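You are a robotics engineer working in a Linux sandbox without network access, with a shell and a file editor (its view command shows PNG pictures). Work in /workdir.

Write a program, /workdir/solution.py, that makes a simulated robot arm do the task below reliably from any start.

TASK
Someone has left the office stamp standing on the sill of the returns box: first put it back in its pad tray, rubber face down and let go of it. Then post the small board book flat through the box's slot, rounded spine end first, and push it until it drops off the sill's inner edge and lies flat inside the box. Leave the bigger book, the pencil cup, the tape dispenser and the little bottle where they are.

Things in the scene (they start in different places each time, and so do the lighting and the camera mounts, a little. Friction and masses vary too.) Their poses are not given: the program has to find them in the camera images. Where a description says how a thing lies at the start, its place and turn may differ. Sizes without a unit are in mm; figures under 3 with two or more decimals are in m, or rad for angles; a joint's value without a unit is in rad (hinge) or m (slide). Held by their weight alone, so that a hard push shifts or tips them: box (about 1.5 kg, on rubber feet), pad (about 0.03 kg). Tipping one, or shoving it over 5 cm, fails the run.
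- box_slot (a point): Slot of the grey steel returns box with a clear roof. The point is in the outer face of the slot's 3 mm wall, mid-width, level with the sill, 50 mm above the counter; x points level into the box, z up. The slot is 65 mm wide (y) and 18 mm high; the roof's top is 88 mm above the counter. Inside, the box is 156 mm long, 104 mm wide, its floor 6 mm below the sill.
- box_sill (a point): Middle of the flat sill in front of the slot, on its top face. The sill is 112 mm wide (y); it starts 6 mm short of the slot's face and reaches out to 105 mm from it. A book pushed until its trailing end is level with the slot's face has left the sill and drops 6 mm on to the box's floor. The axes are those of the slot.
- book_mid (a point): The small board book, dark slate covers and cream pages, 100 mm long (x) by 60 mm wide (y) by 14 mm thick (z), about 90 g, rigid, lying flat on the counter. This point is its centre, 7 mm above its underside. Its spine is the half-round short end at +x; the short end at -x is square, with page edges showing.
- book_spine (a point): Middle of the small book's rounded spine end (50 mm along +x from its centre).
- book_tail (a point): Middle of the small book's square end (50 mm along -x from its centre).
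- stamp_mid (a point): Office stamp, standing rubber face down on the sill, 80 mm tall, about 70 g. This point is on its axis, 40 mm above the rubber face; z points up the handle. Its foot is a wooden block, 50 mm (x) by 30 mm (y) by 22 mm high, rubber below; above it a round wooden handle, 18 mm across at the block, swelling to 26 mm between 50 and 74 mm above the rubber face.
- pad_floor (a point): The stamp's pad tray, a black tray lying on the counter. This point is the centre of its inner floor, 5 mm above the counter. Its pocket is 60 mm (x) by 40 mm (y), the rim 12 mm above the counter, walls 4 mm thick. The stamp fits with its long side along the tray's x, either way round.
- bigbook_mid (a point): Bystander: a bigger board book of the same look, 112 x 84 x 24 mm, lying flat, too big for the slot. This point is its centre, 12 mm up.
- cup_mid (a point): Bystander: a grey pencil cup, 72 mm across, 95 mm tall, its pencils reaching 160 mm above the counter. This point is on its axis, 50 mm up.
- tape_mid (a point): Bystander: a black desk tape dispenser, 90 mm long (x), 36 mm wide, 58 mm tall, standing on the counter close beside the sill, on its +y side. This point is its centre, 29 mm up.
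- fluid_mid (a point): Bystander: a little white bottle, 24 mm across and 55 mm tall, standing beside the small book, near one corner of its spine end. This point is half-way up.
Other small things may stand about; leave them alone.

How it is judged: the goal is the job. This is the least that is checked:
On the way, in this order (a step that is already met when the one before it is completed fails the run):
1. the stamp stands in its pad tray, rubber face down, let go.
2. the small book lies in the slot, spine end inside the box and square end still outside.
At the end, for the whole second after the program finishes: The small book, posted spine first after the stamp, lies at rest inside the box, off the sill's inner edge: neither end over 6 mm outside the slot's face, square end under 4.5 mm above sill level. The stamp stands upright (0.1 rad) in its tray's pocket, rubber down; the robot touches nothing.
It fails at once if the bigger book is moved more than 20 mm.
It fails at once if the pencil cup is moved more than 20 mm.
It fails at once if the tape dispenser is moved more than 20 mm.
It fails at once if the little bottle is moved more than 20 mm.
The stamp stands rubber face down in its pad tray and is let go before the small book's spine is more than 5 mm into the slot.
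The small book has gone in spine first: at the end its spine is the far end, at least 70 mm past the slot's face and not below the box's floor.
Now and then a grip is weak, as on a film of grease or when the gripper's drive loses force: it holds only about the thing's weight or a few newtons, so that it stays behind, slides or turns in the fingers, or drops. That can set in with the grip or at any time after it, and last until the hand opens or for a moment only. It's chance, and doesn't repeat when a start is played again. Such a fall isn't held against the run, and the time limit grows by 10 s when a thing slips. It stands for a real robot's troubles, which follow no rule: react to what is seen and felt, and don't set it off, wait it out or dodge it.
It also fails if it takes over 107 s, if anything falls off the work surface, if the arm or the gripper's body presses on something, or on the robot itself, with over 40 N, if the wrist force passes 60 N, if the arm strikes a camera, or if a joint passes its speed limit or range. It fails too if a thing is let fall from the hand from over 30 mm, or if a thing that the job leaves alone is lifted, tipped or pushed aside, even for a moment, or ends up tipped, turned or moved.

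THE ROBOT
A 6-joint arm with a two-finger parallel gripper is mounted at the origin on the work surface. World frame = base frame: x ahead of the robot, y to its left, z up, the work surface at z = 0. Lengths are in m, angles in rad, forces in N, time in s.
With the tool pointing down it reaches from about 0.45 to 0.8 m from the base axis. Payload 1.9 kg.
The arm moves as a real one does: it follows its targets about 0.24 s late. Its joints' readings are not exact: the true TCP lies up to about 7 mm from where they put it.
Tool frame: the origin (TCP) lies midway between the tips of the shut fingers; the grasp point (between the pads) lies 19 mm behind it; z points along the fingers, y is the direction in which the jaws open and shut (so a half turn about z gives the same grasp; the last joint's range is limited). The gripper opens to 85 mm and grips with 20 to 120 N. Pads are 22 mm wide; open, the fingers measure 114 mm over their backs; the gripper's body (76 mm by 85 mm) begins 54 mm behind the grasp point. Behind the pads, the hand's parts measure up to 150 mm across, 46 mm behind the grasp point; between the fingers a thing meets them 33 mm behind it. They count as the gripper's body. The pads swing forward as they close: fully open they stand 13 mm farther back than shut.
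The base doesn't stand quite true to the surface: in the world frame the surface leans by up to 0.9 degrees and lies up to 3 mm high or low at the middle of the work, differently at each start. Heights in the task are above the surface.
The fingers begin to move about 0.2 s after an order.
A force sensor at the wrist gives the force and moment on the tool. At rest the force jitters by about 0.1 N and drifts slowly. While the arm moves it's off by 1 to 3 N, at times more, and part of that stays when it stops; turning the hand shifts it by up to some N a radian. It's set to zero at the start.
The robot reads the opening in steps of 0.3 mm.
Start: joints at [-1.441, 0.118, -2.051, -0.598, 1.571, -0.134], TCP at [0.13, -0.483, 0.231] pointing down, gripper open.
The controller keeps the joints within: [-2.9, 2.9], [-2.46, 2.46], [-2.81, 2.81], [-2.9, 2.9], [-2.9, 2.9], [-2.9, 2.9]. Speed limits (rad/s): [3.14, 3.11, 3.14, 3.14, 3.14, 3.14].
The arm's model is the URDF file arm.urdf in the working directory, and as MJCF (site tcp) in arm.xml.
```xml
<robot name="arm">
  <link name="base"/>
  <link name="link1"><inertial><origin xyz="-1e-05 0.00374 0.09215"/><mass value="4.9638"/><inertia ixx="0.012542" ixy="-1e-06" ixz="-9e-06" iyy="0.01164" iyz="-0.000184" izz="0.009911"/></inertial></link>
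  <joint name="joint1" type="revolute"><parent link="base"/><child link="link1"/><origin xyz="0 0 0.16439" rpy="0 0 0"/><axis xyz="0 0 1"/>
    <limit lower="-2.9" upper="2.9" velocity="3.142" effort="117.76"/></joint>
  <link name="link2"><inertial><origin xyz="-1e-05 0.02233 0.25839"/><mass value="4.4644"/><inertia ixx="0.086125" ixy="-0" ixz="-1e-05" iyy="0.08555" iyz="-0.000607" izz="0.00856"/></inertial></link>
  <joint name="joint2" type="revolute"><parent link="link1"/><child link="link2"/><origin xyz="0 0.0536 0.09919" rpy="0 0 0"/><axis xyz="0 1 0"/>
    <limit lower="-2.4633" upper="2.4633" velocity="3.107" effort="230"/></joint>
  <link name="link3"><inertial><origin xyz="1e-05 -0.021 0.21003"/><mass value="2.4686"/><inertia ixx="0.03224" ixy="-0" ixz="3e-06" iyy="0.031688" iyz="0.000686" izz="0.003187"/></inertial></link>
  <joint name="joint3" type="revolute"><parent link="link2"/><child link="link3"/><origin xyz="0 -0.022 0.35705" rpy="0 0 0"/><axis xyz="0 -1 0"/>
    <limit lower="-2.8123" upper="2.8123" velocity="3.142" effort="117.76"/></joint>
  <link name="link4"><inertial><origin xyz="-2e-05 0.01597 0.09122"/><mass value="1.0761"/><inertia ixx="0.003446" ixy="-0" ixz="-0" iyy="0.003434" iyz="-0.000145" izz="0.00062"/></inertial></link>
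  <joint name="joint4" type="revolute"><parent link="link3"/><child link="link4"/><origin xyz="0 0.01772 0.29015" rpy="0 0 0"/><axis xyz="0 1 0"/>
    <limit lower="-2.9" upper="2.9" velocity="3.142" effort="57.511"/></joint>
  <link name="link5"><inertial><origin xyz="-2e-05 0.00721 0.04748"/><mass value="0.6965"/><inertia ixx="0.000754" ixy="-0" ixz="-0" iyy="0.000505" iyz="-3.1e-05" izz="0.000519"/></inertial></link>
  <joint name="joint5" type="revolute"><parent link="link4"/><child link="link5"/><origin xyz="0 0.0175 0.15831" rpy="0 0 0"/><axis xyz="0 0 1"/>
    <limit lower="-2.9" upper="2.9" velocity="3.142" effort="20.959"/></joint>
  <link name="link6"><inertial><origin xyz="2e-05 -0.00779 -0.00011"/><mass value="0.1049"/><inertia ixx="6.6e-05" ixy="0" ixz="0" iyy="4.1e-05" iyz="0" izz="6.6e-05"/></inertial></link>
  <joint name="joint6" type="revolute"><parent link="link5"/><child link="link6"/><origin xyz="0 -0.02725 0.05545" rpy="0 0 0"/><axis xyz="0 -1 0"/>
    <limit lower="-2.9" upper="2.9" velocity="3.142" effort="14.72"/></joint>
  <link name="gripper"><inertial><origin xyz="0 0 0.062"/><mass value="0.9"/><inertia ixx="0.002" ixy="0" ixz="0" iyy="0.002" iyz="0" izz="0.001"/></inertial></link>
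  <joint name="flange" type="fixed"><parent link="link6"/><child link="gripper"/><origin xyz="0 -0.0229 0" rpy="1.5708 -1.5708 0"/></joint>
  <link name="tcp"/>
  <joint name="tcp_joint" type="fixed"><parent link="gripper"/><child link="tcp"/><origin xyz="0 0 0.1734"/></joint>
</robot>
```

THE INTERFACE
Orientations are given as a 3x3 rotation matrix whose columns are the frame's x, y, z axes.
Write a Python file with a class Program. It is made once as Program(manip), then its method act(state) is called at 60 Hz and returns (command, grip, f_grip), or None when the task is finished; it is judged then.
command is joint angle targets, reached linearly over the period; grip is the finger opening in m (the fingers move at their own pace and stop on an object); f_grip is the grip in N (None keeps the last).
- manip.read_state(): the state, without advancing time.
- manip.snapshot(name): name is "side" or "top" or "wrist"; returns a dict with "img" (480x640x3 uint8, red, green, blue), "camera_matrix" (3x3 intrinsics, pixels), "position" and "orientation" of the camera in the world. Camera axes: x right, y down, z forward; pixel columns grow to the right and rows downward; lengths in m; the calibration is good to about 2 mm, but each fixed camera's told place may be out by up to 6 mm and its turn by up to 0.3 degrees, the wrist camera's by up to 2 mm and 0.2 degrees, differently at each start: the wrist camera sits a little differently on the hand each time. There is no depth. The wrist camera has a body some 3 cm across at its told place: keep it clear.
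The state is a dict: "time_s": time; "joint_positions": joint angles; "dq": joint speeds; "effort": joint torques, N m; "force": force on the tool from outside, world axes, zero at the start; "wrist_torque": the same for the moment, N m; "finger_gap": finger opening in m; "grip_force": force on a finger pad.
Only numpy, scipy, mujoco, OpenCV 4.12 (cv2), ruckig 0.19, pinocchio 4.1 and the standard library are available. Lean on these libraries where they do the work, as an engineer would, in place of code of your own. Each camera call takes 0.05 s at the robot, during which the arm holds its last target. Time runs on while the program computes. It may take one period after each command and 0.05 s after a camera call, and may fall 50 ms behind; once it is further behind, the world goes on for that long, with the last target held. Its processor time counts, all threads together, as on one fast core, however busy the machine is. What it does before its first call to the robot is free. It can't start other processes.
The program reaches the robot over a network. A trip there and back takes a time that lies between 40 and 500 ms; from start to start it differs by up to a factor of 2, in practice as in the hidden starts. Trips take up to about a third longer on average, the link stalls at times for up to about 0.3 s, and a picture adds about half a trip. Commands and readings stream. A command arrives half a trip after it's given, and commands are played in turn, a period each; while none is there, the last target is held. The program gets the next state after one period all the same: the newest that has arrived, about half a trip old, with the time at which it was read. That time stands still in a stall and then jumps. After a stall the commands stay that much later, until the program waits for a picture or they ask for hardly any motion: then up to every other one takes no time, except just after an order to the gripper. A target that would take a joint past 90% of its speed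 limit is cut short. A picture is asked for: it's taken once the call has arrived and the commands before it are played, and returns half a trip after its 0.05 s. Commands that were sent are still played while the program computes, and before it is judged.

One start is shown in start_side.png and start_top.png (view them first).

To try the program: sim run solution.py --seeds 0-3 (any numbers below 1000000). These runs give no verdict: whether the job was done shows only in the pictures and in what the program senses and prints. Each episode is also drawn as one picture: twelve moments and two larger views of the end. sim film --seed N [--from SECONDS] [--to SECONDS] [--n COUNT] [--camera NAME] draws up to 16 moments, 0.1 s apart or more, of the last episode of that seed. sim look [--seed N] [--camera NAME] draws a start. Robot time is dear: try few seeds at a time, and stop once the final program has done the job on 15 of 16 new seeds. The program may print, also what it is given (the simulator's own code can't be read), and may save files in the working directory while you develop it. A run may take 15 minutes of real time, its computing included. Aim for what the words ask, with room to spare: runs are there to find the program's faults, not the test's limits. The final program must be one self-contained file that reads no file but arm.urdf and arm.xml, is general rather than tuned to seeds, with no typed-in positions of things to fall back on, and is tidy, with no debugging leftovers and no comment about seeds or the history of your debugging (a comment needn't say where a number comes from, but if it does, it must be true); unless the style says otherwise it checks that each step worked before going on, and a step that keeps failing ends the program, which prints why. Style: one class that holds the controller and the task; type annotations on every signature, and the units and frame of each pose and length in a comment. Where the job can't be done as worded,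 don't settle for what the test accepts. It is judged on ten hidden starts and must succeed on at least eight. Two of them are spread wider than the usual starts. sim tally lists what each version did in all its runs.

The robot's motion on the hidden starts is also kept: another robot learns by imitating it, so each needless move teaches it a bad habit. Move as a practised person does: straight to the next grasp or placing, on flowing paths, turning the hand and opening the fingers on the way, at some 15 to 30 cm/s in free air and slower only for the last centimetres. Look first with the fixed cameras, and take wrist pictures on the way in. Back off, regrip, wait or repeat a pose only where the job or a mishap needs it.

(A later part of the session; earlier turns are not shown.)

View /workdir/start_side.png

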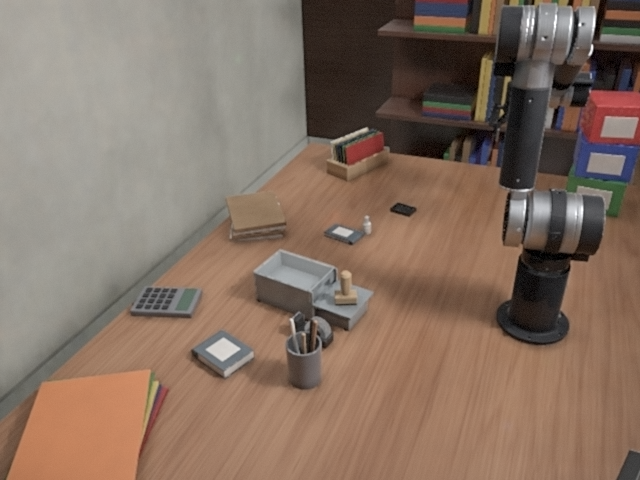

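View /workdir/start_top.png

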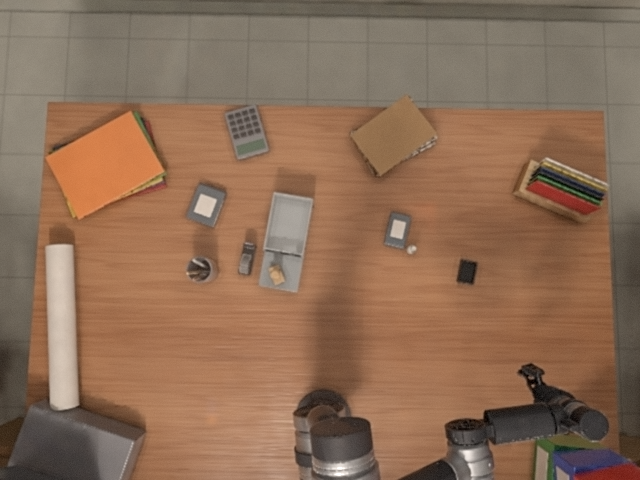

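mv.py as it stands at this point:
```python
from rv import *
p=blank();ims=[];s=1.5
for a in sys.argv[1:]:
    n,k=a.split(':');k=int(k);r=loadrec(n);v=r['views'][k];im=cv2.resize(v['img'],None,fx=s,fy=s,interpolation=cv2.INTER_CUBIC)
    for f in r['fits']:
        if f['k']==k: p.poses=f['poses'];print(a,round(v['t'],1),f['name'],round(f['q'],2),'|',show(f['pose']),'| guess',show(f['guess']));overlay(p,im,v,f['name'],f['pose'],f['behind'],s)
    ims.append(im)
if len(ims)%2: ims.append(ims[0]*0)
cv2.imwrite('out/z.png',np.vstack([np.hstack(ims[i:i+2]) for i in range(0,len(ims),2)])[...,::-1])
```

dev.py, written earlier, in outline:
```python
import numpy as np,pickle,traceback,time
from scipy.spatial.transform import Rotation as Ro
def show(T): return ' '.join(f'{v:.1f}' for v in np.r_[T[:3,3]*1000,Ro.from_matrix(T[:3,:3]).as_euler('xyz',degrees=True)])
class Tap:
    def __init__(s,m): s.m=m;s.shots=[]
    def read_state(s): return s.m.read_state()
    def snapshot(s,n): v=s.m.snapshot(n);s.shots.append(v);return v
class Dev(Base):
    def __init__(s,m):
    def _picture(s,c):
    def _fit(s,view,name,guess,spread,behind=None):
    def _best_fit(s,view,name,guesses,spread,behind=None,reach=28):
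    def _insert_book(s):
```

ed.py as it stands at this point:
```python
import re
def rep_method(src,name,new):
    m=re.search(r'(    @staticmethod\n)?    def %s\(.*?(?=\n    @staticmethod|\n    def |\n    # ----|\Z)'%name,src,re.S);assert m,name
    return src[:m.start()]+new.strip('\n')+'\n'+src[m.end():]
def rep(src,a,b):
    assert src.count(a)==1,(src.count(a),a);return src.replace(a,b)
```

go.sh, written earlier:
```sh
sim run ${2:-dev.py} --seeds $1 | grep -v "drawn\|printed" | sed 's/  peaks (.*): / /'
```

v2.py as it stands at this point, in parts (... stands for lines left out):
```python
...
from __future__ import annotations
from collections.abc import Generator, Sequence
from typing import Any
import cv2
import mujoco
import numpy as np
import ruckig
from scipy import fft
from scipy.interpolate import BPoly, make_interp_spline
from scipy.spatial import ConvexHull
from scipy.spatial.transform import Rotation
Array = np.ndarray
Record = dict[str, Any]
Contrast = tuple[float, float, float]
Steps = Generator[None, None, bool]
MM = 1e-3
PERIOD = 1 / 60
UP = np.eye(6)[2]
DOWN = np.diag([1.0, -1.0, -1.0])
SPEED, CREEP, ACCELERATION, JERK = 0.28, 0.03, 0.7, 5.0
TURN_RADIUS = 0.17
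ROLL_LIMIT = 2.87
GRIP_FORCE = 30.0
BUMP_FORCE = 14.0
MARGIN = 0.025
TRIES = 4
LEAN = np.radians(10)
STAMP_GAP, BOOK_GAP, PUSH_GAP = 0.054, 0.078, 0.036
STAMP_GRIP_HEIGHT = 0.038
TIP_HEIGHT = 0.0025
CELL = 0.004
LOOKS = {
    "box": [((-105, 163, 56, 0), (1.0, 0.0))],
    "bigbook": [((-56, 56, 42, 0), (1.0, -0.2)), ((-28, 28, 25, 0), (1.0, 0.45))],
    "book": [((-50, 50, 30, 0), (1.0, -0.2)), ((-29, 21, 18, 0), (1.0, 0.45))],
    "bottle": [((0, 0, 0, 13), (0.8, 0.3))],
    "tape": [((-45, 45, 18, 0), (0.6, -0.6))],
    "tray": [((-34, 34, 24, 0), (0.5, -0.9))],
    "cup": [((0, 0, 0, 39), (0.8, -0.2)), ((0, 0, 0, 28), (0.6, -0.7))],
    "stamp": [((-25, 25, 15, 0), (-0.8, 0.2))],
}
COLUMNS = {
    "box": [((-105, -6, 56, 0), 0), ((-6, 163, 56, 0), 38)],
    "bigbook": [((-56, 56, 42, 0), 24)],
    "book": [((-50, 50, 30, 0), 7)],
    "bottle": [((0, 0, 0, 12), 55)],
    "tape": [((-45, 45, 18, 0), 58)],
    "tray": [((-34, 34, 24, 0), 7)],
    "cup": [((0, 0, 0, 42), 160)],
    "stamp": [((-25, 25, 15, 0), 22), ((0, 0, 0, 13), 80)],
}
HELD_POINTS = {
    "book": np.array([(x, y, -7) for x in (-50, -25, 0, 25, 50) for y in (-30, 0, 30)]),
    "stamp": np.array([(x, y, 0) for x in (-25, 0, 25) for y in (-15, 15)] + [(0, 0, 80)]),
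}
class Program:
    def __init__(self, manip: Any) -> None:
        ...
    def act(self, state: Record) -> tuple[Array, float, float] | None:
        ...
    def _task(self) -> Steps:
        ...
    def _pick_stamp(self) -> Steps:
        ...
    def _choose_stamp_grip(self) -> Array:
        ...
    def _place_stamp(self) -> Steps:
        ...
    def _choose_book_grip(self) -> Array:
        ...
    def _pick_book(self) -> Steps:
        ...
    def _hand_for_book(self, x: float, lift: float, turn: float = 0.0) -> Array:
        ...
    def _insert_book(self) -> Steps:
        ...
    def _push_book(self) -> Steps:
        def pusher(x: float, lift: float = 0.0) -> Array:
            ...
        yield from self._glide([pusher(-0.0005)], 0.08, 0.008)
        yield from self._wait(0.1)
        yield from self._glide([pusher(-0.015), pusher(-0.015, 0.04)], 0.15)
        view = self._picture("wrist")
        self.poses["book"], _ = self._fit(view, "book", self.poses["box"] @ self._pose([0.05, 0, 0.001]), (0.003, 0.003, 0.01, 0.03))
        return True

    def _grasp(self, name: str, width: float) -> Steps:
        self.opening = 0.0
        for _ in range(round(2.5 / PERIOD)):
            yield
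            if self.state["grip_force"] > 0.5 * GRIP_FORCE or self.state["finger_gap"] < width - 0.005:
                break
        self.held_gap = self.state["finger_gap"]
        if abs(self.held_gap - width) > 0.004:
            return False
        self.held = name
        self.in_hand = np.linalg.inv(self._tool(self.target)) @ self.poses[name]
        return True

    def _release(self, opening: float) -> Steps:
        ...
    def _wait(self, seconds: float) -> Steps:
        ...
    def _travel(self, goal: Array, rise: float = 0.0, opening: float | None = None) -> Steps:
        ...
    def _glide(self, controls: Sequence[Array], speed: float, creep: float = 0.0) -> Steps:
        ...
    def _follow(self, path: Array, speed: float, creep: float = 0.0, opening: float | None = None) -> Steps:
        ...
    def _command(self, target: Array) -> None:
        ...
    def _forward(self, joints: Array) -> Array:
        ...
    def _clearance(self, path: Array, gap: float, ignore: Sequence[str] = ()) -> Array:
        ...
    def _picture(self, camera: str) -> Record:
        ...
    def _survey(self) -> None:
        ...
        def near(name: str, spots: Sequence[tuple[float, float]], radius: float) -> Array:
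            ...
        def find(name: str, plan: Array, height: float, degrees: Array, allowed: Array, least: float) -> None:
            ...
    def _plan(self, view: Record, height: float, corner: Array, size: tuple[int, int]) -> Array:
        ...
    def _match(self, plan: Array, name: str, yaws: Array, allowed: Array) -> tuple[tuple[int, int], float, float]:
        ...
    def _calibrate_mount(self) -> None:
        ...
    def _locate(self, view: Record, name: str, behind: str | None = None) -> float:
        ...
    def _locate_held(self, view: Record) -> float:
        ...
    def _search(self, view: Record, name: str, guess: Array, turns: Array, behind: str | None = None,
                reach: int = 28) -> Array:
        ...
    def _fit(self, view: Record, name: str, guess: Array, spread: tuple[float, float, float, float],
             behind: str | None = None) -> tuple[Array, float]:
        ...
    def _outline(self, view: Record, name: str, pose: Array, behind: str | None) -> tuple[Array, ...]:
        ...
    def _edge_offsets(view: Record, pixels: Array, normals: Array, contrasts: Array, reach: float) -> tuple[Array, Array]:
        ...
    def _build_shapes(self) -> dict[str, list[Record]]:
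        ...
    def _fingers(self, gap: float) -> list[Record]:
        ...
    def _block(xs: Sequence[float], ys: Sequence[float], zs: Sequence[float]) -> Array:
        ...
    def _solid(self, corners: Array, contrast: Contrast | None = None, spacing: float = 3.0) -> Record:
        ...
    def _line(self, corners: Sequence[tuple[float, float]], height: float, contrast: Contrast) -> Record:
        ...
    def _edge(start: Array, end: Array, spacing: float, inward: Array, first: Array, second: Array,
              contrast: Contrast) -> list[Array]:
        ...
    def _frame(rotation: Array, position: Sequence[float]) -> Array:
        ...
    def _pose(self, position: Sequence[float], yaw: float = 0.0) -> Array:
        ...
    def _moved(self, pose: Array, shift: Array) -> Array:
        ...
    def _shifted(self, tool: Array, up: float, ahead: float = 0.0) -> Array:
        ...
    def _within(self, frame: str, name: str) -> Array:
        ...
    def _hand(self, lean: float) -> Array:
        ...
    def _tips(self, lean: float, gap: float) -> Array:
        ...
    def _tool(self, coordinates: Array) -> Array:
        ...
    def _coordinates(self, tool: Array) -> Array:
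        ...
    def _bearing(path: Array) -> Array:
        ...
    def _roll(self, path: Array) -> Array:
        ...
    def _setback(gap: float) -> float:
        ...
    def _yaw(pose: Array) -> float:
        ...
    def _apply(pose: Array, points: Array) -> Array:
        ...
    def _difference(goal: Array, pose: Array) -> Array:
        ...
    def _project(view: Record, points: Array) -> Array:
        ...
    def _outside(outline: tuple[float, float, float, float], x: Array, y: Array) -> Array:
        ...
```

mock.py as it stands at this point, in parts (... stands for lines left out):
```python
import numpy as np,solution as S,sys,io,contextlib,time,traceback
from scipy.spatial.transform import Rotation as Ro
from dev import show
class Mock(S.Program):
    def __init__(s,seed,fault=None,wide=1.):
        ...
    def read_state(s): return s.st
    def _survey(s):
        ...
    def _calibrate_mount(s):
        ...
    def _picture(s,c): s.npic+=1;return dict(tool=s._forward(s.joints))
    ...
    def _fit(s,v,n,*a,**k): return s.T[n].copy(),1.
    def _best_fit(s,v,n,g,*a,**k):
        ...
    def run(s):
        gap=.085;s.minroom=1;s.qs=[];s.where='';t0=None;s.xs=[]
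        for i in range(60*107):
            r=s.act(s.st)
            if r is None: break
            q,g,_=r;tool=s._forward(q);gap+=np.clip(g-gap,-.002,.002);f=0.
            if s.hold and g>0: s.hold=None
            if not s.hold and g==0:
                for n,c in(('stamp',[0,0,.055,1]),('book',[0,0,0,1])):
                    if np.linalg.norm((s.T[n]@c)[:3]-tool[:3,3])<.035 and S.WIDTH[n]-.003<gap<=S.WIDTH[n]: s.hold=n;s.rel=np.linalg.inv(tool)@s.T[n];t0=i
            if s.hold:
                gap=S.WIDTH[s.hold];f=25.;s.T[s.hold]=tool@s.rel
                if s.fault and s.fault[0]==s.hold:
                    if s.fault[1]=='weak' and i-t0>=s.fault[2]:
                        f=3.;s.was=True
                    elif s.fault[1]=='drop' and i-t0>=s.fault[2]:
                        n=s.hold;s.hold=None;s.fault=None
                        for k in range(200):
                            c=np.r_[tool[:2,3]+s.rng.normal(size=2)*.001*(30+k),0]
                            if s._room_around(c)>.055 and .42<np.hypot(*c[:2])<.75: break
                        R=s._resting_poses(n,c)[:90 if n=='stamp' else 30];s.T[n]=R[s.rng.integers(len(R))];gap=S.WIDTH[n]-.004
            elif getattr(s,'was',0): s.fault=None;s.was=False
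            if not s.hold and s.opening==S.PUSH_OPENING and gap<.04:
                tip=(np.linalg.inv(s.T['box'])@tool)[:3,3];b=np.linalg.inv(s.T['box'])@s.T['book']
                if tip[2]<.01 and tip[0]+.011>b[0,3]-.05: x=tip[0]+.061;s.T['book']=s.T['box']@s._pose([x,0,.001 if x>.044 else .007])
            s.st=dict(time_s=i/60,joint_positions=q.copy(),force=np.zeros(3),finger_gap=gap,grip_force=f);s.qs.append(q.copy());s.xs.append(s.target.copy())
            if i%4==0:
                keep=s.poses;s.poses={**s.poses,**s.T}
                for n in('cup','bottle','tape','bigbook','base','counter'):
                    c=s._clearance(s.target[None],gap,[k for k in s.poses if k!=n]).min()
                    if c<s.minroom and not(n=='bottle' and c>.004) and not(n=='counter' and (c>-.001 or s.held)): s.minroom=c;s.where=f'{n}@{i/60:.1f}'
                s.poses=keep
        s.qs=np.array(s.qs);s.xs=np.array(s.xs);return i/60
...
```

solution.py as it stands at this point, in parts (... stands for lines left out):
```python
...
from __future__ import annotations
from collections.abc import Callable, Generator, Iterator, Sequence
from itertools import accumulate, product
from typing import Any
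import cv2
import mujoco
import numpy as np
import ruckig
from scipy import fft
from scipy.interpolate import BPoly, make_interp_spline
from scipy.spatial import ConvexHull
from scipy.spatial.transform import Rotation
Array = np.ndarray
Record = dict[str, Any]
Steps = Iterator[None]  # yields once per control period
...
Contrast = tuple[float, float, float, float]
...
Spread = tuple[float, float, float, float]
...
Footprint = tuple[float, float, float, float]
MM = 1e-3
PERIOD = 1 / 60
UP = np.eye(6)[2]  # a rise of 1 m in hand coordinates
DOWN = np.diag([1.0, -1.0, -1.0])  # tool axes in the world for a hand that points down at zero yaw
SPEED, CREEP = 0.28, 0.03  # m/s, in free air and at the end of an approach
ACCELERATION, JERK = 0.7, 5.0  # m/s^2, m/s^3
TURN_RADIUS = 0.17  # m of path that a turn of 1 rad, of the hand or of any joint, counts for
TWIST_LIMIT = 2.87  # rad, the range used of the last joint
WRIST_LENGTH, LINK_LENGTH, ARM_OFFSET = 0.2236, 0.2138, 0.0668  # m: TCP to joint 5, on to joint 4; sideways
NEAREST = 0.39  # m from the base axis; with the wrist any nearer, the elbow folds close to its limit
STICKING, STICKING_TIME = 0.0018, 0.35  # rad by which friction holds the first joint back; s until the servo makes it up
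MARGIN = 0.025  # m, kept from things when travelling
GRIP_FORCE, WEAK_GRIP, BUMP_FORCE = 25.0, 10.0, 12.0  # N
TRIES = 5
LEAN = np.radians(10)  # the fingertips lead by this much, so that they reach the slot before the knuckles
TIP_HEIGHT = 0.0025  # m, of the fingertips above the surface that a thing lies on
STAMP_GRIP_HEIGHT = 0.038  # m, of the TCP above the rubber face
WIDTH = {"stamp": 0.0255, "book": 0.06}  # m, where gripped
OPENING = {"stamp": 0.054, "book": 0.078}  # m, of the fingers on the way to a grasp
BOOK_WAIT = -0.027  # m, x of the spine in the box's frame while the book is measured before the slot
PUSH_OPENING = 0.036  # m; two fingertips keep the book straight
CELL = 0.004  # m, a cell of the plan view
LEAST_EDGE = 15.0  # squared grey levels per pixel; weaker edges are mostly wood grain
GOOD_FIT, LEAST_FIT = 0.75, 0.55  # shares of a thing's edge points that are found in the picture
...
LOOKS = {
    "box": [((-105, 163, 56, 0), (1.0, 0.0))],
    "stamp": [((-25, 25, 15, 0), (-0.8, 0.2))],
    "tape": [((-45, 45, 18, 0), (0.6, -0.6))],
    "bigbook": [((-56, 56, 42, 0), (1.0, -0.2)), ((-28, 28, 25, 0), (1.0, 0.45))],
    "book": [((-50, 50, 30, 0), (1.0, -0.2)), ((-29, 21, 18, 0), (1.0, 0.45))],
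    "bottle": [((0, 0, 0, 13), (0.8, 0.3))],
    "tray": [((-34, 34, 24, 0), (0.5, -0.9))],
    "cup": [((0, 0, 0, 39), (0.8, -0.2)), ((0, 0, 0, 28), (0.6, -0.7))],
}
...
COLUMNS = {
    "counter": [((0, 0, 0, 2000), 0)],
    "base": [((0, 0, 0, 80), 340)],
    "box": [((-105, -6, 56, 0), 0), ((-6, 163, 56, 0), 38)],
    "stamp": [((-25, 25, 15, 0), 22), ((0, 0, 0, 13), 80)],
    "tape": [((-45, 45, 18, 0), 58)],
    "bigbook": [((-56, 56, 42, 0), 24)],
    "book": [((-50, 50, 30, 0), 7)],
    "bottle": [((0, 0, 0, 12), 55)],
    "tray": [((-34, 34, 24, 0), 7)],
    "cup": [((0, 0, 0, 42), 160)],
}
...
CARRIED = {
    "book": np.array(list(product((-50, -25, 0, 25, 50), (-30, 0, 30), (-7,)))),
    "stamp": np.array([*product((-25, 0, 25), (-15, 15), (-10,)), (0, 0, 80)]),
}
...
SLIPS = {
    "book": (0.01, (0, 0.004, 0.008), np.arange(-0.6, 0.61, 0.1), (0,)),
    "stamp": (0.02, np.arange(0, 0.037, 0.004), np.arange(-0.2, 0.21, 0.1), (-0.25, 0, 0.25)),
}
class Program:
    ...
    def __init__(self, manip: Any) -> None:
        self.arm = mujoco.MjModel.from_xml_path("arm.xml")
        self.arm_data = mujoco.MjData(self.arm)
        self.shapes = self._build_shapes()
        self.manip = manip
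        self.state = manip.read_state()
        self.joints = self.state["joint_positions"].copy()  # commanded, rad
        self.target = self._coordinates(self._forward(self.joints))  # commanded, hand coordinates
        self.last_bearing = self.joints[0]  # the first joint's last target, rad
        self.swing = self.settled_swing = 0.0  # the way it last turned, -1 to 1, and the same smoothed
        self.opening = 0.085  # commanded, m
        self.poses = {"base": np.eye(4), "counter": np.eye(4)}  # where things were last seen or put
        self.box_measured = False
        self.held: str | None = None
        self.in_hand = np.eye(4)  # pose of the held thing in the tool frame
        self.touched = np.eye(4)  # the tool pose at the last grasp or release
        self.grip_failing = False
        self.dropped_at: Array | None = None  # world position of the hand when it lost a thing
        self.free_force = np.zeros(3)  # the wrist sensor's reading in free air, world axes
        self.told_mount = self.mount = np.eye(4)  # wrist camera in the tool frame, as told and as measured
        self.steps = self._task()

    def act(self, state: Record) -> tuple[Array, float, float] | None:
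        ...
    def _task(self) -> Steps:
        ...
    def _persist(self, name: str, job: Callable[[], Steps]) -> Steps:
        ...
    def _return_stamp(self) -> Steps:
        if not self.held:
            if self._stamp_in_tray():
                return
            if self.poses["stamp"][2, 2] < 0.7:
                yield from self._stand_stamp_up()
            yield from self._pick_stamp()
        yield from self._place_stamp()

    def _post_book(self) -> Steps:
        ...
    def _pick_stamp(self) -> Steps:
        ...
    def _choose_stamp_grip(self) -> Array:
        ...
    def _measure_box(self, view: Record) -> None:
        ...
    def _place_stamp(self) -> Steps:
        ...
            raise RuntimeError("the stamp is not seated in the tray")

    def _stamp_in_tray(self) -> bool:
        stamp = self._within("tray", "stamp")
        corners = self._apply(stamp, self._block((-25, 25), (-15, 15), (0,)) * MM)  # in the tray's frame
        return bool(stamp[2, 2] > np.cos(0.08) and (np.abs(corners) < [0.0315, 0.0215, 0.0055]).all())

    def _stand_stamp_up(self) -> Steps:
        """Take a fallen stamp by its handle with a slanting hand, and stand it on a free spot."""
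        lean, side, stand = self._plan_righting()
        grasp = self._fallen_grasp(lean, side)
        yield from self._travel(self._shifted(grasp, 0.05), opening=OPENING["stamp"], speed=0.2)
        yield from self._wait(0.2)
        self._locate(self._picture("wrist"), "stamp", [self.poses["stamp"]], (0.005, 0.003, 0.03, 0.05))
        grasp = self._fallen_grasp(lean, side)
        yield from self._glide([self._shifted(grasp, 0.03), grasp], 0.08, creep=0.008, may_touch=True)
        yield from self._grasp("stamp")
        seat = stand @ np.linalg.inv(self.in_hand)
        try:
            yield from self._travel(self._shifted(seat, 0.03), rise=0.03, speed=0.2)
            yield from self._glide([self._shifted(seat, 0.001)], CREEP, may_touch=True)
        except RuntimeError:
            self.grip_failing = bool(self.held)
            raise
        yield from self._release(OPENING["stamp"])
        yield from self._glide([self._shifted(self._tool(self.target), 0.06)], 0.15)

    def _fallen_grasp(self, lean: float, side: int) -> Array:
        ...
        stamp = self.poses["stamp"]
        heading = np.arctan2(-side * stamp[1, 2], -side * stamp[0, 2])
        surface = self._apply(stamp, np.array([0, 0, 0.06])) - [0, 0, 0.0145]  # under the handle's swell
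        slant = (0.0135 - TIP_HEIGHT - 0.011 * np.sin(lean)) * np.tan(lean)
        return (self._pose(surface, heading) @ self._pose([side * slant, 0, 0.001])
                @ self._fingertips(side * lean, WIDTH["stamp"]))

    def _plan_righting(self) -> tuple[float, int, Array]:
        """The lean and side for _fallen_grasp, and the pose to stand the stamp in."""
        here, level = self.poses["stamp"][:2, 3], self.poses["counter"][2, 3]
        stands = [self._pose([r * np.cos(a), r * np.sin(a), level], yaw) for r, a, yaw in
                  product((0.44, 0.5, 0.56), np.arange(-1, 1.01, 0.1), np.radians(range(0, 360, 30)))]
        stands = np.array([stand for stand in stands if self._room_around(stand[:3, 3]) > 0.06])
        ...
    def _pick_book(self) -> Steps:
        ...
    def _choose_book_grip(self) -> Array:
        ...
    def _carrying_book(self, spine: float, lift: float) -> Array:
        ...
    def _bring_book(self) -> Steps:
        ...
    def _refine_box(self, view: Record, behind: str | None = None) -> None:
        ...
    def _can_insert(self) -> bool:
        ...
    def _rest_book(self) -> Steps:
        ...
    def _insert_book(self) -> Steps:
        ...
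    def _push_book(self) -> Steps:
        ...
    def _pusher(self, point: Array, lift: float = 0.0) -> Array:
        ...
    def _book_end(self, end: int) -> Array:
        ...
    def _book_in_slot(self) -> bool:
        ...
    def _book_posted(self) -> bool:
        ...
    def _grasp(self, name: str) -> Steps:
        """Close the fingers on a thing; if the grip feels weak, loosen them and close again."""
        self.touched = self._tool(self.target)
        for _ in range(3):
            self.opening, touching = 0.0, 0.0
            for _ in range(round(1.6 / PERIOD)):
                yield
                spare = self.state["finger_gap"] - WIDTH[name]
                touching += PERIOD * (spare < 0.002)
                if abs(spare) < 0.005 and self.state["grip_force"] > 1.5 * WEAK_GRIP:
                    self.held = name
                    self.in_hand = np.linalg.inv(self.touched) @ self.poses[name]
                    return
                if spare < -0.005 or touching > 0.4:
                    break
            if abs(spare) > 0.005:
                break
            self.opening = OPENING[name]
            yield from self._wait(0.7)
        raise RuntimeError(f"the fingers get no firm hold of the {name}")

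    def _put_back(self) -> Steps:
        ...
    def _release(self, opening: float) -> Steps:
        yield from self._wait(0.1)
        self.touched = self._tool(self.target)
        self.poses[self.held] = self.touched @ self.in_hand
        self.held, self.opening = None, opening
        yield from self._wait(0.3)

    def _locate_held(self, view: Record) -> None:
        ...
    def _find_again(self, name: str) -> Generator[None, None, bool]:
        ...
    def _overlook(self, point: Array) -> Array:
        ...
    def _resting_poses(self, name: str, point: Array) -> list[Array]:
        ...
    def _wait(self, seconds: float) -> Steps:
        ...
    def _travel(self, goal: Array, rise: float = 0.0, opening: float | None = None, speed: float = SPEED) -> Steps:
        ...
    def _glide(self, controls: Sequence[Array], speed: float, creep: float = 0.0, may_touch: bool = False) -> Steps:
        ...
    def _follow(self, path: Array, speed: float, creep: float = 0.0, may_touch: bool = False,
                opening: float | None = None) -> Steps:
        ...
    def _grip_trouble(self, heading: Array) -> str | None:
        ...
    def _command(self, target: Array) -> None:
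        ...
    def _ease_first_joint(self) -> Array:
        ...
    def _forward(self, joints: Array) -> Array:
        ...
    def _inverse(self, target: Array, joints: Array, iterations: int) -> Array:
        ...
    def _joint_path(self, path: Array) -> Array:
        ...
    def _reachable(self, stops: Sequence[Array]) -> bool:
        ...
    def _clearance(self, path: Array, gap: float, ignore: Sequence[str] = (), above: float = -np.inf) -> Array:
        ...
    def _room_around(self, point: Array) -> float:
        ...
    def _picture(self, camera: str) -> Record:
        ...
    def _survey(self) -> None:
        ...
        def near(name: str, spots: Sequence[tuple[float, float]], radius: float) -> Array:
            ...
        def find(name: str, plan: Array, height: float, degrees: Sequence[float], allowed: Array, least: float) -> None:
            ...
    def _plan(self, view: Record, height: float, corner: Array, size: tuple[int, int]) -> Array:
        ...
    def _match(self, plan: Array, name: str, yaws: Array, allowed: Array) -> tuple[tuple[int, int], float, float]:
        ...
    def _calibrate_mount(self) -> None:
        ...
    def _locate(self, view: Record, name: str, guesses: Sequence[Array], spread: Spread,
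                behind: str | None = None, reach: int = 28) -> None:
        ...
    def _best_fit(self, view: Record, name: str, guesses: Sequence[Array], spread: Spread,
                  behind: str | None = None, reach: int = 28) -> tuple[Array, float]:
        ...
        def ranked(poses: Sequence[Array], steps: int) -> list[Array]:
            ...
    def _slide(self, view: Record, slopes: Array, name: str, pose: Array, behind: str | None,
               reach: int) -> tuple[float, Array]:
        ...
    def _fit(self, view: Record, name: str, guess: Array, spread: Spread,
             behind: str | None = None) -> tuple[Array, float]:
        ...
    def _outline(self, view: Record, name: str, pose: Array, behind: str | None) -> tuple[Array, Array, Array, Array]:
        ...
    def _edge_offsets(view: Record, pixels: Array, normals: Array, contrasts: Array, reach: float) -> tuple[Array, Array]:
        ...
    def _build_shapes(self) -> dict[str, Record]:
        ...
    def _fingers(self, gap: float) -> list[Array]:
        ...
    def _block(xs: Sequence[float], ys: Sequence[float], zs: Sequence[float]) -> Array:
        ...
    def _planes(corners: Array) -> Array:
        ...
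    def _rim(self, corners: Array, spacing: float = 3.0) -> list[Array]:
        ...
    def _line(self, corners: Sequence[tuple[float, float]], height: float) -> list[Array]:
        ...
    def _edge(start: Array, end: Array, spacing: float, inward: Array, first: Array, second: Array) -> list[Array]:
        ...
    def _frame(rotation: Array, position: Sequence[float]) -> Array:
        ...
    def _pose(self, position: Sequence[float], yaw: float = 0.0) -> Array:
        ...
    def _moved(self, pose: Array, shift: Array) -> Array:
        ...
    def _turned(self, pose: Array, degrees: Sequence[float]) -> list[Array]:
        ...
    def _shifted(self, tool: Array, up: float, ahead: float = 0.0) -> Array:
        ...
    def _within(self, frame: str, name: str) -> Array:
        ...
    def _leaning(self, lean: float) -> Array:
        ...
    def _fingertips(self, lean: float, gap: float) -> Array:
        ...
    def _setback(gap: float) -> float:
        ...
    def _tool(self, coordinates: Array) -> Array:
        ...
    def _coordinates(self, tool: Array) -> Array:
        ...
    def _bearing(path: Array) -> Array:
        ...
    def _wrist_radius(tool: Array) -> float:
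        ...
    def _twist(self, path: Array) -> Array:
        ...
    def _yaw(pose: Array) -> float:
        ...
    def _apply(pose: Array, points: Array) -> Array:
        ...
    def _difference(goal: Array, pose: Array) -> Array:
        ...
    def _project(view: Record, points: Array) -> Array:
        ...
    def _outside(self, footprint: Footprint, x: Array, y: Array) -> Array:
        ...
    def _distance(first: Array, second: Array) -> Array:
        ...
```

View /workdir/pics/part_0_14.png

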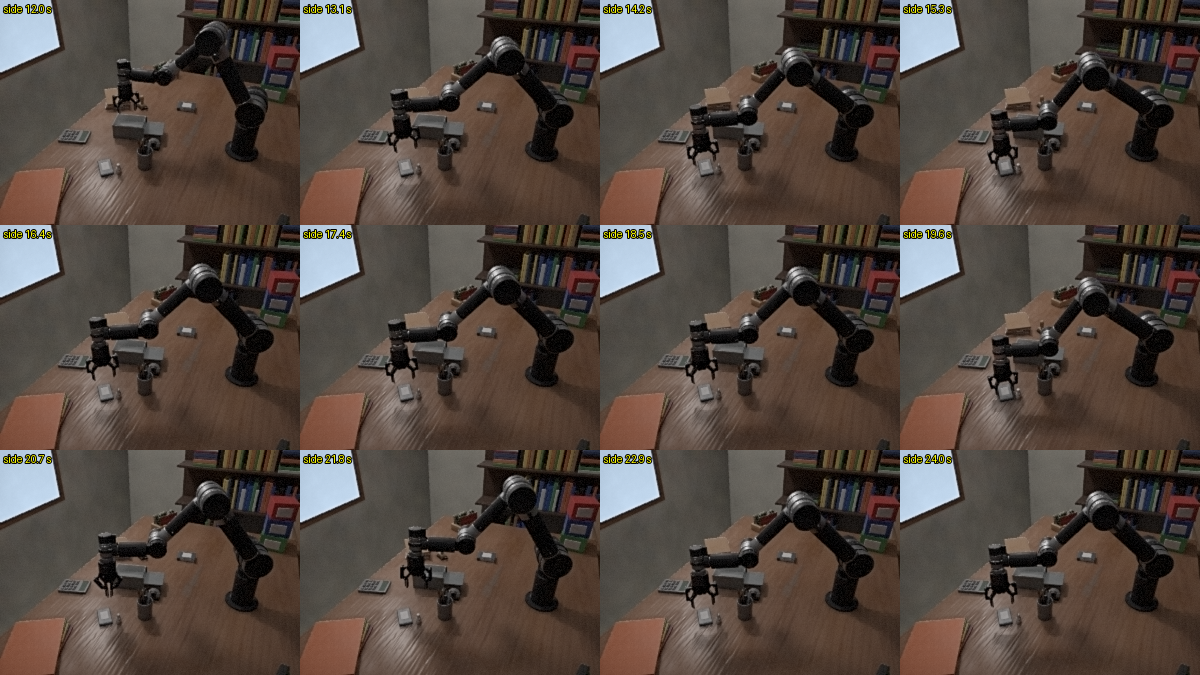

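```bash
cd /workdir && cat > mkfault.py <<'E'
import sys
faults=sys.argv[1]
open('fault.py','w').write(open('dev.py').read()+f'''
class Fault(Dev):
    faults={faults}   # name: (kind, seconds after grasp)
    t0=None;until=-1;fake=False
    def act(s,st):
        n=len(s.log)
        if s.held and s.t0 is None: s.t0=n
        if not s.held: s.t0=None;s.fake=False
        if s.held in s.faults and n-s.t0>60*s.faults[s.held][1]:
            k=s.faults.pop(s.held)[0];print('inject',k,s.held,round(st['time_s'],1))
            if k=='drop': s.until=n+22;s.wide=ns['WIDTH'][s.held]+.016
            else: s.fake=True
        if s.fake: st=dict(st,grip_force=3.)
        r=super().act(st)
        if r is not None and n<s.until: r=(r[0],s.wide,r[2])
        return r
Program=Fault
''')
E
python mkfault.py "{'stamp':('drop',1.0),'book':('drop',1.5)}"; sh go.sh 8-9 fault.py
```

```text
seed 8: ran (16.62 s, 1.33 s of it while the program computed)
 {'wrist_N': 4.22, 'joint_speed': 0.39}
    inject drop stamp 7.0
    At 8.4 s: the stamp slipped from the fingers.
    At 10.3 s: the fallen stamp lies where the hand cannot stand it up.
    At 12.3 s: the fallen stamp lies where the hand cannot stand it up.
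    At 13.8 s: the fallen stamp lies where the hand cannot stand it up.
    At 15.0 s: the fallen stamp lies where the hand cannot stand it up.
    Stopped: the stamp is not in its place after 5 tries.
    rec 49616 support pads:1.00 box:0.97 stamp:0.96 stamp:0.95 stamp:0.96 stamp:0.96 stamp:0.96
    stamp in tray 72.5 -252.0 12.6 96.0 0.5 87.8 | book in box 41.2 236.3 -44.5 0.4 -0.5 168.1
seed 9: ran (24.93 s, 3.37 s of it while the program computed)
 {'wrist_N': 4.61, 'joint_speed': 0.34}
    inject drop stamp 7.1
    At 8.5 s: the stamp slipped from the fingers.
    At 10.5 s: the fallen stamp lies where the hand cannot stand it up.
    At 14.6 s: the fallen stamp lies where the hand cannot stand it up.
    At 18.9 s: the fallen stamp lies where the hand cannot stand it up.
    At 23.2 s: the fallen stamp lies where the hand cannot stand it up.
    Stopped: the stamp is not in its place after 5 tries.
    rec 01964 support pads:1.00 box:0.97 stamp:0.96 stamp:0.30 stamp:0.47 tray:0.86 stamp:1.00 stamp:0.60 stamp:0.95 stamp:0.62 stamp:0.95 stamp:0.52 stamp:0.93
    stamp in tray 11.2 -110.7 30.4 177.9 75.4 68.5 | book in box 19.3 -269.0 -43.4 -0.2 -0.1 -143.3
2 run
```

```bash
cd /workdir && python mv.py 49616:3 01964:5 01964:4 01964:6; python - <<'E'
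import pickle,numpy as np
from dev import show
for n in('49616','01964'):
    r=pickle.load(open(f'rec/{n}.pkl','rb'))
    f=r['fits'][-1]
    for k,v in f['poses'].items(): print(n,k,show(v))
    print('stamp',show(f['pose']),f['pose'][:3,2])
E
```

View /workdir/out/z.png

```text
49616:3 10.3 stamp 0.95 | 411.1 -113.4 25.9 96.3 1.6 -110.3 | guess 444.9 -169.3 3.0 0.0 0.0 180.0
01964:5 12.6 stamp 0.6 | 261.9 114.8 3.0 0.5 -5.0 -150.2 | guess 303.9 145.0 2.7 0.0 0.0 180.0
01964:4 10.5 stamp 1.0 | 303.9 145.0 38.0 179.2 75.6 34.7 | guess 341.7 254.0 2.7 0.0 0.0 180.0
01964:6 14.6 stamp 0.95 | 302.6 145.2 37.4 177.2 75.0 32.9 | guess 303.9 265.0 2.7 0.0 0.0 180.0
49616 base 0.0 0.0 0.0 0.0 0.0 0.0
49616 counter 1.0 2.8 3.0 0.0 0.0 0.0
49616 box 561.0 102.8 53.0 0.3 -0.5 11.9
49616 stamp 409.7 -111.5 20.6 96.1 -1.1 -110.7
49616 tape 497.0 198.8 3.0 0.0 0.0 12.0
49616 bigbook 569.0 -349.2 3.0 0.0 0.0 167.0
49616 book 553.0 342.8 10.0 0.0 0.0 180.0
49616 bottle 509.0 290.8 3.0 0.0 0.0 0.0
49616 tray 401.0 -373.2 8.0 0.0 0.0 162.0
49616 cup 409.0 314.8 3.0 0.0 0.0 0.0
stamp 409.9 -111.1 20.6 96.0 0.5 -110.2 [-0.93301034  0.34457923 -0.10371532]
01964 base 0.0 0.0 0.0 0.0 0.0 0.0
01964 counter -5.3 -2.1 2.7 0.0 0.0 0.0
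01964 box 558.7 9.9 52.7 -0.1 -0.2 11.3
01964 stamp 302.7 145.2 37.3 175.6 75.3 31.1
01964 tape 506.7 105.9 2.7 0.0 0.0 10.0
01964 bigbook 562.7 349.9 2.7 0.0 0.0 4.0
01964 book 630.7 -250.1 9.7 0.0 0.0 -132.0
01964 bottle 638.7 -322.1 2.7 0.0 0.0 0.0
01964 tray 356.8 242.4 6.8 0.0 0.0 -34.9
01964 cup 370.7 -326.1 2.7 0.0 0.0 0.0
stamp 302.6 145.2 37.1 178.1 75.4 33.7 [-0.78538982 -0.56543954 -0.25187487]
```

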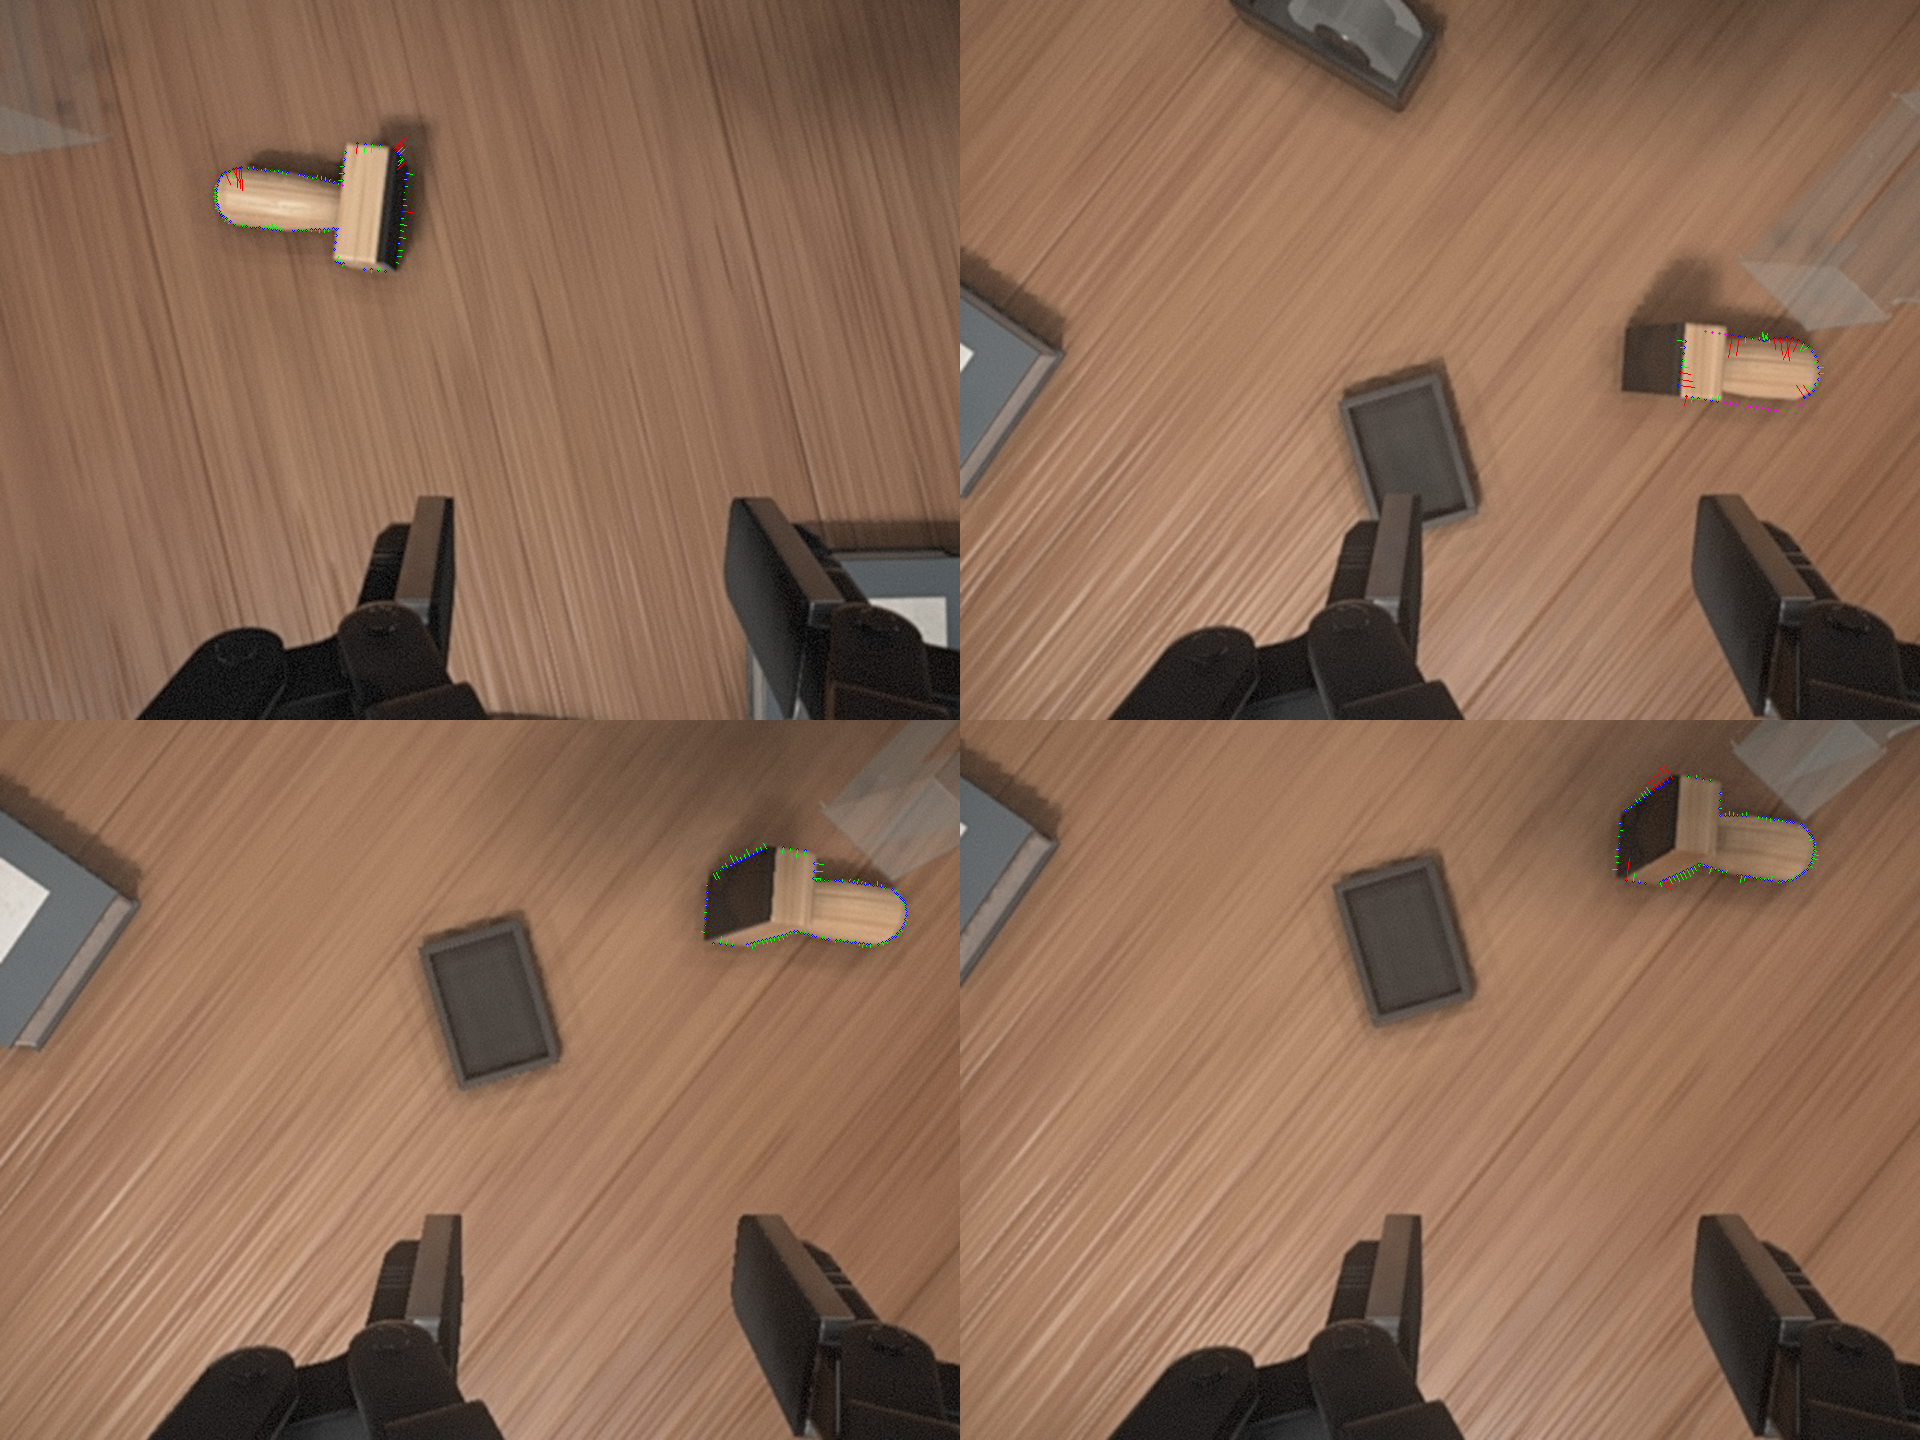

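```bash
cd /workdir && python - <<'E'
from ed import *
s=open('solution.py').read()
s=rep(s,"""            if self.poses["stamp"][2, 2] < 0.7:
                yield from self._stand_stamp_up()
""","""            for may_lay in (True, False):
                if self.poses["stamp"][2, 2] < 0.7:
                    yield from self._right_stamp(may_lay)
""")
s=rep_method(s,'_stand_stamp_up','''
    def _right_stamp(self, may_lay: bool) -> Steps:
        """Take a fallen stamp with a slanting hand and stand it on a free spot, or else lay it where that is easier."""
        lean, side, rest = self._plan_righting(may_lay)
        grasp, width = self._fallen_grasp(lean, side)
        yield from self._travel(self._shifted(grasp, 0.05), opening=width + 0.022, speed=0.2)
        yield from self._wait(0.2)
        self._locate(self._picture("wrist"), "stamp", [self.poses["stamp"]], (0.005, 0.003, 0.03, 0.05))
        grasp, width = self._fallen_grasp(lean, side)
        yield from self._glide([self._shifted(grasp, 0.03), grasp], 0.08, creep=0.008, may_touch=True)
        yield from self._grasp("stamp", width)
        seat = rest @ np.linalg.inv(self.in_hand)
        try:
            yield from self._travel(self._shifted(seat, 0.03), rise=0.03, speed=0.2)
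            yield from self._glide([self._shifted(seat, 0.001)], CREEP, may_touch=True)
        except RuntimeError:
            self.grip_failing = bool(self.held)
            raise
        yield from self._release()
        yield from self._glide([self._shifted(self._tool(self.target), 0.06)], 0.15)
''')
s=rep_method(s,'_fallen_grasp','''
    def _fallen_grasp(self, lean: float, side: int) -> tuple[Array, float]:
        """Tool pose on a fallen stamp, and the width gripped; the camera is on the foot's side if side is 1.

        With a lean above zero the fingers take the handle and slant towards the foot, otherwise the reverse.
        """
        stamp = self.poses["stamp"]
        heading = np.arctan2(-side * stamp[1, 2], -side * stamp[0, 2])
        surface = self._apply(stamp, np.array([0, 0, 0.06])) - [0, 0, 0.0145]  # under the handle's swell
        if lean > 0:
            along, width = (0.0135 - TIP_HEIGHT - 0.011 * np.sin(lean)) * np.tan(lean), WIDTH["stamp"]
        else:
            along, width = 0.047 + 0.01 * np.tan(lean), 0.03 if abs(stamp[2, 0]) > 0.7 else 0.05
        return (self._pose(surface, heading) @ self._pose([side * along, 0, 0.001]) @ self._fingertips(side * lean, width)), width
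''')
s=rep_method(s,'_plan_righting','''
    def _plan_righting(self, may_lay: bool) -> tuple[float, int, Array]:
        """The lean and side for _fallen_grasp, and the pose to leave the stamp in."""
        stamp, level = self.poses["stamp"], self.poses["counter"][2, 3]
        spots = [self._pose([r * np.cos(a), r * np.sin(a), level], a)
                 for r, a in product((0.44, 0.5, 0.56), np.arange(-1, 1.01, 0.1))]
        spots = [spot for spot in spots if self._room_around(spot[:3, 3]) > 0.06]
        lying = (self._pose([0, 0, 0.0145], -np.arctan2(stamp[1, 2], stamp[0, 2]))  # along x, the handle's swell at the origin
                 @ self._frame(stamp[:3, :3], -0.06 * stamp[:3, 2]))
        stands = np.array([rest for spot in spots for rest in self._turned(spot, range(0, 360, 30))])
        lays = np.array([rest @ lying for spot in spots if self._room_around(spot[:3, 3]) > 0.08
                         for rest in self._turned(spot, (-90, 0, 90))])
        for rests, leans in [(stands, (12, 22, 32, 45, 58)), (lays, (-45, -30, -15, 0, 12, 32))][:1 + may_lay]:
            options = []
            for lean, side in product(np.radians(leans), (1, -1)):
                grasp, width = self._fallen_grasp(lean, side)
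                pick = self._coordinates(grasp)
                if abs(self._twist(pick[None])[0]) > 2.8 or not self._reachable([pick + 0.05 * UP, pick]):
                    continue
                places = np.array([self._coordinates(tool) for tool in rests @ np.linalg.inv(stamp) @ grasp])
                room = self._clearance(np.vstack([pick, places]), width + 0.022, ("stamp",), above=level + 0.003)
                crowding = np.maximum(0.015 - room, 0).sum(axis=1)
                costs = (500 * (crowding[0] + crowding[1:]) + 8 * np.linalg.norm((rests - stamp)[:, :2, 3], axis=1)
                         + 0.5 * (np.abs(places[:, 3] - pick[3]) + abs(pick[3] - self.target[3])) + 3 * (lean - np.pi / 4) ** 2)
                options += [(cost, lean, side, rest, pick, place) for cost, rest, place in zip(costs, rests, places)
                            if abs(place[4]) < 1.45 and abs(self._twist(place[None])[0]) < 2.8 and self._wrist_radius(self._tool(place)) > 0.5]
            for _, lean, side, rest, pick, place in sorted(options, key=lambda option: option[0])[:60]:
                if self._reachable([pick + 0.06 * UP, place + 0.06 * UP, place]):
                    return lean, side, rest
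        raise RuntimeError("the fallen stamp lies where the hand cannot take it")
''')
open('solution.py','w').write(s)
E
grep -n "WIDTH\[\|OPENING\[\|_release(\|_grasp(" solution.py
```

```text
201:        yield from self._travel(self._shifted(self.poses["stamp"] @ grip, 0.072), opening=OPENING["stamp"])
211:        yield from self._grasp("stamp")
223:            crowding = np.maximum(MARGIN - self._clearance(ends, OPENING["stamp"], ("stamp",)), 0).sum()
247:        yield from self._release(OPENING["stamp"])
261:        grasp, width = self._fallen_grasp(lean, side)
265:        grasp, width = self._fallen_grasp(lean, side)
267:        yield from self._grasp("stamp", width)
275:        yield from self._release()
278:    def _fallen_grasp(self, lean: float, side: int) -> tuple[Array, float]:
287:            along, width = (0.0135 - TIP_HEIGHT - 0.011 * np.sin(lean)) * np.tan(lean), WIDTH["stamp"]
306:                grasp, width = self._fallen_grasp(lean, side)
327:        yield from self._travel(hover, rise=0.03 * (self.target[2] < hover[2, 3] + 0.02), opening=OPENING["book"])
335:        yield from self._grasp("book")
342:            grip = self._pose([x, 0, -0.007], turn) @ self._fingertips(lean, WIDTH["book"])
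344:            room = self._clearance(pick, OPENING["book"], ("book",), above=self.poses["book"][2, 3] + 0.003)
377:        tips = self._apply(tool, self._block((-11, 11), (0,), (0,)) * MM - [0, 0, self._setback(WIDTH["book"])])
383:        yield from self._release(OPENING["book"])
391:        yield from self._release(0.072)
432:    def _grasp(self, name: str) -> Steps:
439:                spare = self.state["finger_gap"] - WIDTH[name]
449:            self.opening = OPENING[name]
462:        yield from self._release(OPENING[self.held])
464:    def _release(self, opening: float) -> Steps:
489:        self.opening, self.dropped_at = OPENING[name], None
542:        gap = WIDTH[self.held] if self.held else max(self.opening, opening or 0)
610:        if name and self.state["finger_gap"] < WIDTH[name] - 0.006:
611:            self.held, self.grip_failing, self.opening = None, False, OPENING[name]
```

```bash
cd /workdir && python - <<'E'
from ed import *
s=open('solution.py').read()
s=rep(s,', ("stamp",), above=level + 0.003)',', ("stamp",))')
s=rep(s,'yield from self._grasp("stamp")\n','yield from self._grasp("stamp", WIDTH["stamp"])\n')
s=rep(s,'yield from self._grasp("book")\n','yield from self._grasp("book", WIDTH["book"])\n')
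s=rep(s,'self._release(OPENING["stamp"])','self._release()')
s=rep(s,'self._release(OPENING["book"])','self._release()')
s=rep(s,'self._release(OPENING[self.held])','self._release()')
s=rep(s,'def _grasp(self, name: str) -> Steps:','def _grasp(self, name: str, width: float) -> Steps:')
s=rep(s,'''        self.touched = self._tool(self.target)
        for _ in range(3):''','''        self.touched, self.width, self.loose = self._tool(self.target), width, self.opening
        for _ in range(3):''')
s=rep(s,'self.state["finger_gap"] - WIDTH[name]','self.state["finger_gap"] - width')
s=rep(s,'''            self.opening = OPENING[name]
''','''            self.opening = self.loose
''')
s=rep(s,'def _release(self, opening: float) -> Steps:','def _release(self, opening: float | None = None) -> Steps:')
s=rep(s,'self.held, self.opening = None, opening\n','self.held, self.opening = None, opening or self.loose\n')
s=rep(s,'self.opening, self.dropped_at = OPENING[name], None','self.opening, self.dropped_at = max(self.loose, OPENING[name]), None')
s=rep(s,'gap = WIDTH[self.held] if','gap = self.width if')
s=rep(s,'< WIDTH[name] - 0.006','< self.width - 0.006')
s=rep(s,'None, False, OPENING[name]','None, False, self.loose')
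s=rep(s,'''        self.touched = np.eye(4)  #''','''        self.width = self.loose = 0.0  # m: the width gripped at the last grasp, and the opening before it
        self.touched = np.eye(4)  #''')
open('solution.py','w').write(s)

m=open('mock.py').read()
m=rep(m,"""                for n,c in(('stamp',[0,0,.055,1]),('book',[0,0,0,1])):
                    if np.linalg.norm((s.T[n]@c)[:3]-tool[:3,3])<.035 and S.WIDTH[n]-.003<gap<=S.WIDTH[n]""","""                for n,c in(('stamp',[0,0,.055,1]),('stamp',[0,0,.011,1]),('book',[0,0,0,1])):
                    if np.linalg.norm((s.T[n]@c)[:3]-tool[:3,3])<.035 and s.width-.003<gap<=s.width""")
m=rep(m,"gap=S.WIDTH[s.hold];","gap=s.width;")
m=rep(m,"gap=S.WIDTH[n]-.004","gap=s.width-.004")
m=rep(m,"s.rng.normal(size=2)*.001*(30+k)","s.rng.normal(size=2)*.001*(50+k)")
m=rep(m,".42<np.hypot(*c[:2])<.75","(.3 if n=='stamp' else .42)<np.hypot(*c[:2])<.75")
open('mock.py','w').write(m)
E
python mock.py 0-10 None; python mock.py 0-100 "('stamp','drop',100)" | cut -c1-220
```

```text
None flagged 0 of 10 time [17.7 20.5 22.2]
6 t 34 v 1.65 room -3 cup@11.7 q6 2.396 q3 -2.45 -0.86 At 6.3 s: the stamp slipped from the fingers. | Done: the stamp stands in its tray and the book lies in the box. | 
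10 t 28 v 1.30 room 3 cup@11.7 q6 2.773 q3 -2.18 -1.40 At 6.2 s: the stamp slipped from the fingers. | Done: the stamp stands in its tray and the book lies in the box. | 
12 t 36 v 1.71 room 4 tape@11.4 q6 2.636 q3 -2.57 -1.27 At 6.6 s: the stamp slipped from the fingers. | Done: the stamp stands in its tray and the book lies in the box. | 
29 t 36 v 1.58 room 2 cup@25.6 q6 2.476 q3 -2.69 -0.88 At 6.3 s: the stamp slipped from the fingers. | Done: the stamp stands in its tray and the book lies in the box. | 
47 t 35 v 1.63 room -5 bottle@12.1 q6 2.133 q3 -2.29 -1.29 At 7.1 s: the stamp slipped from the fingers. | Done: the stamp stands in its tray and the book lies in the box. | 
62 t 37 v 1.71 room -9 tape@11.7 q6 2.776 q3 -2.45 -1.19 At 7.0 s: the stamp slipped from the fingers. | Done: the stamp stands in its tray and the book lies in the box. | 
('stamp', 'drop', 100) flagged 6 of 100 time [23.9 34.1 43.6]
```

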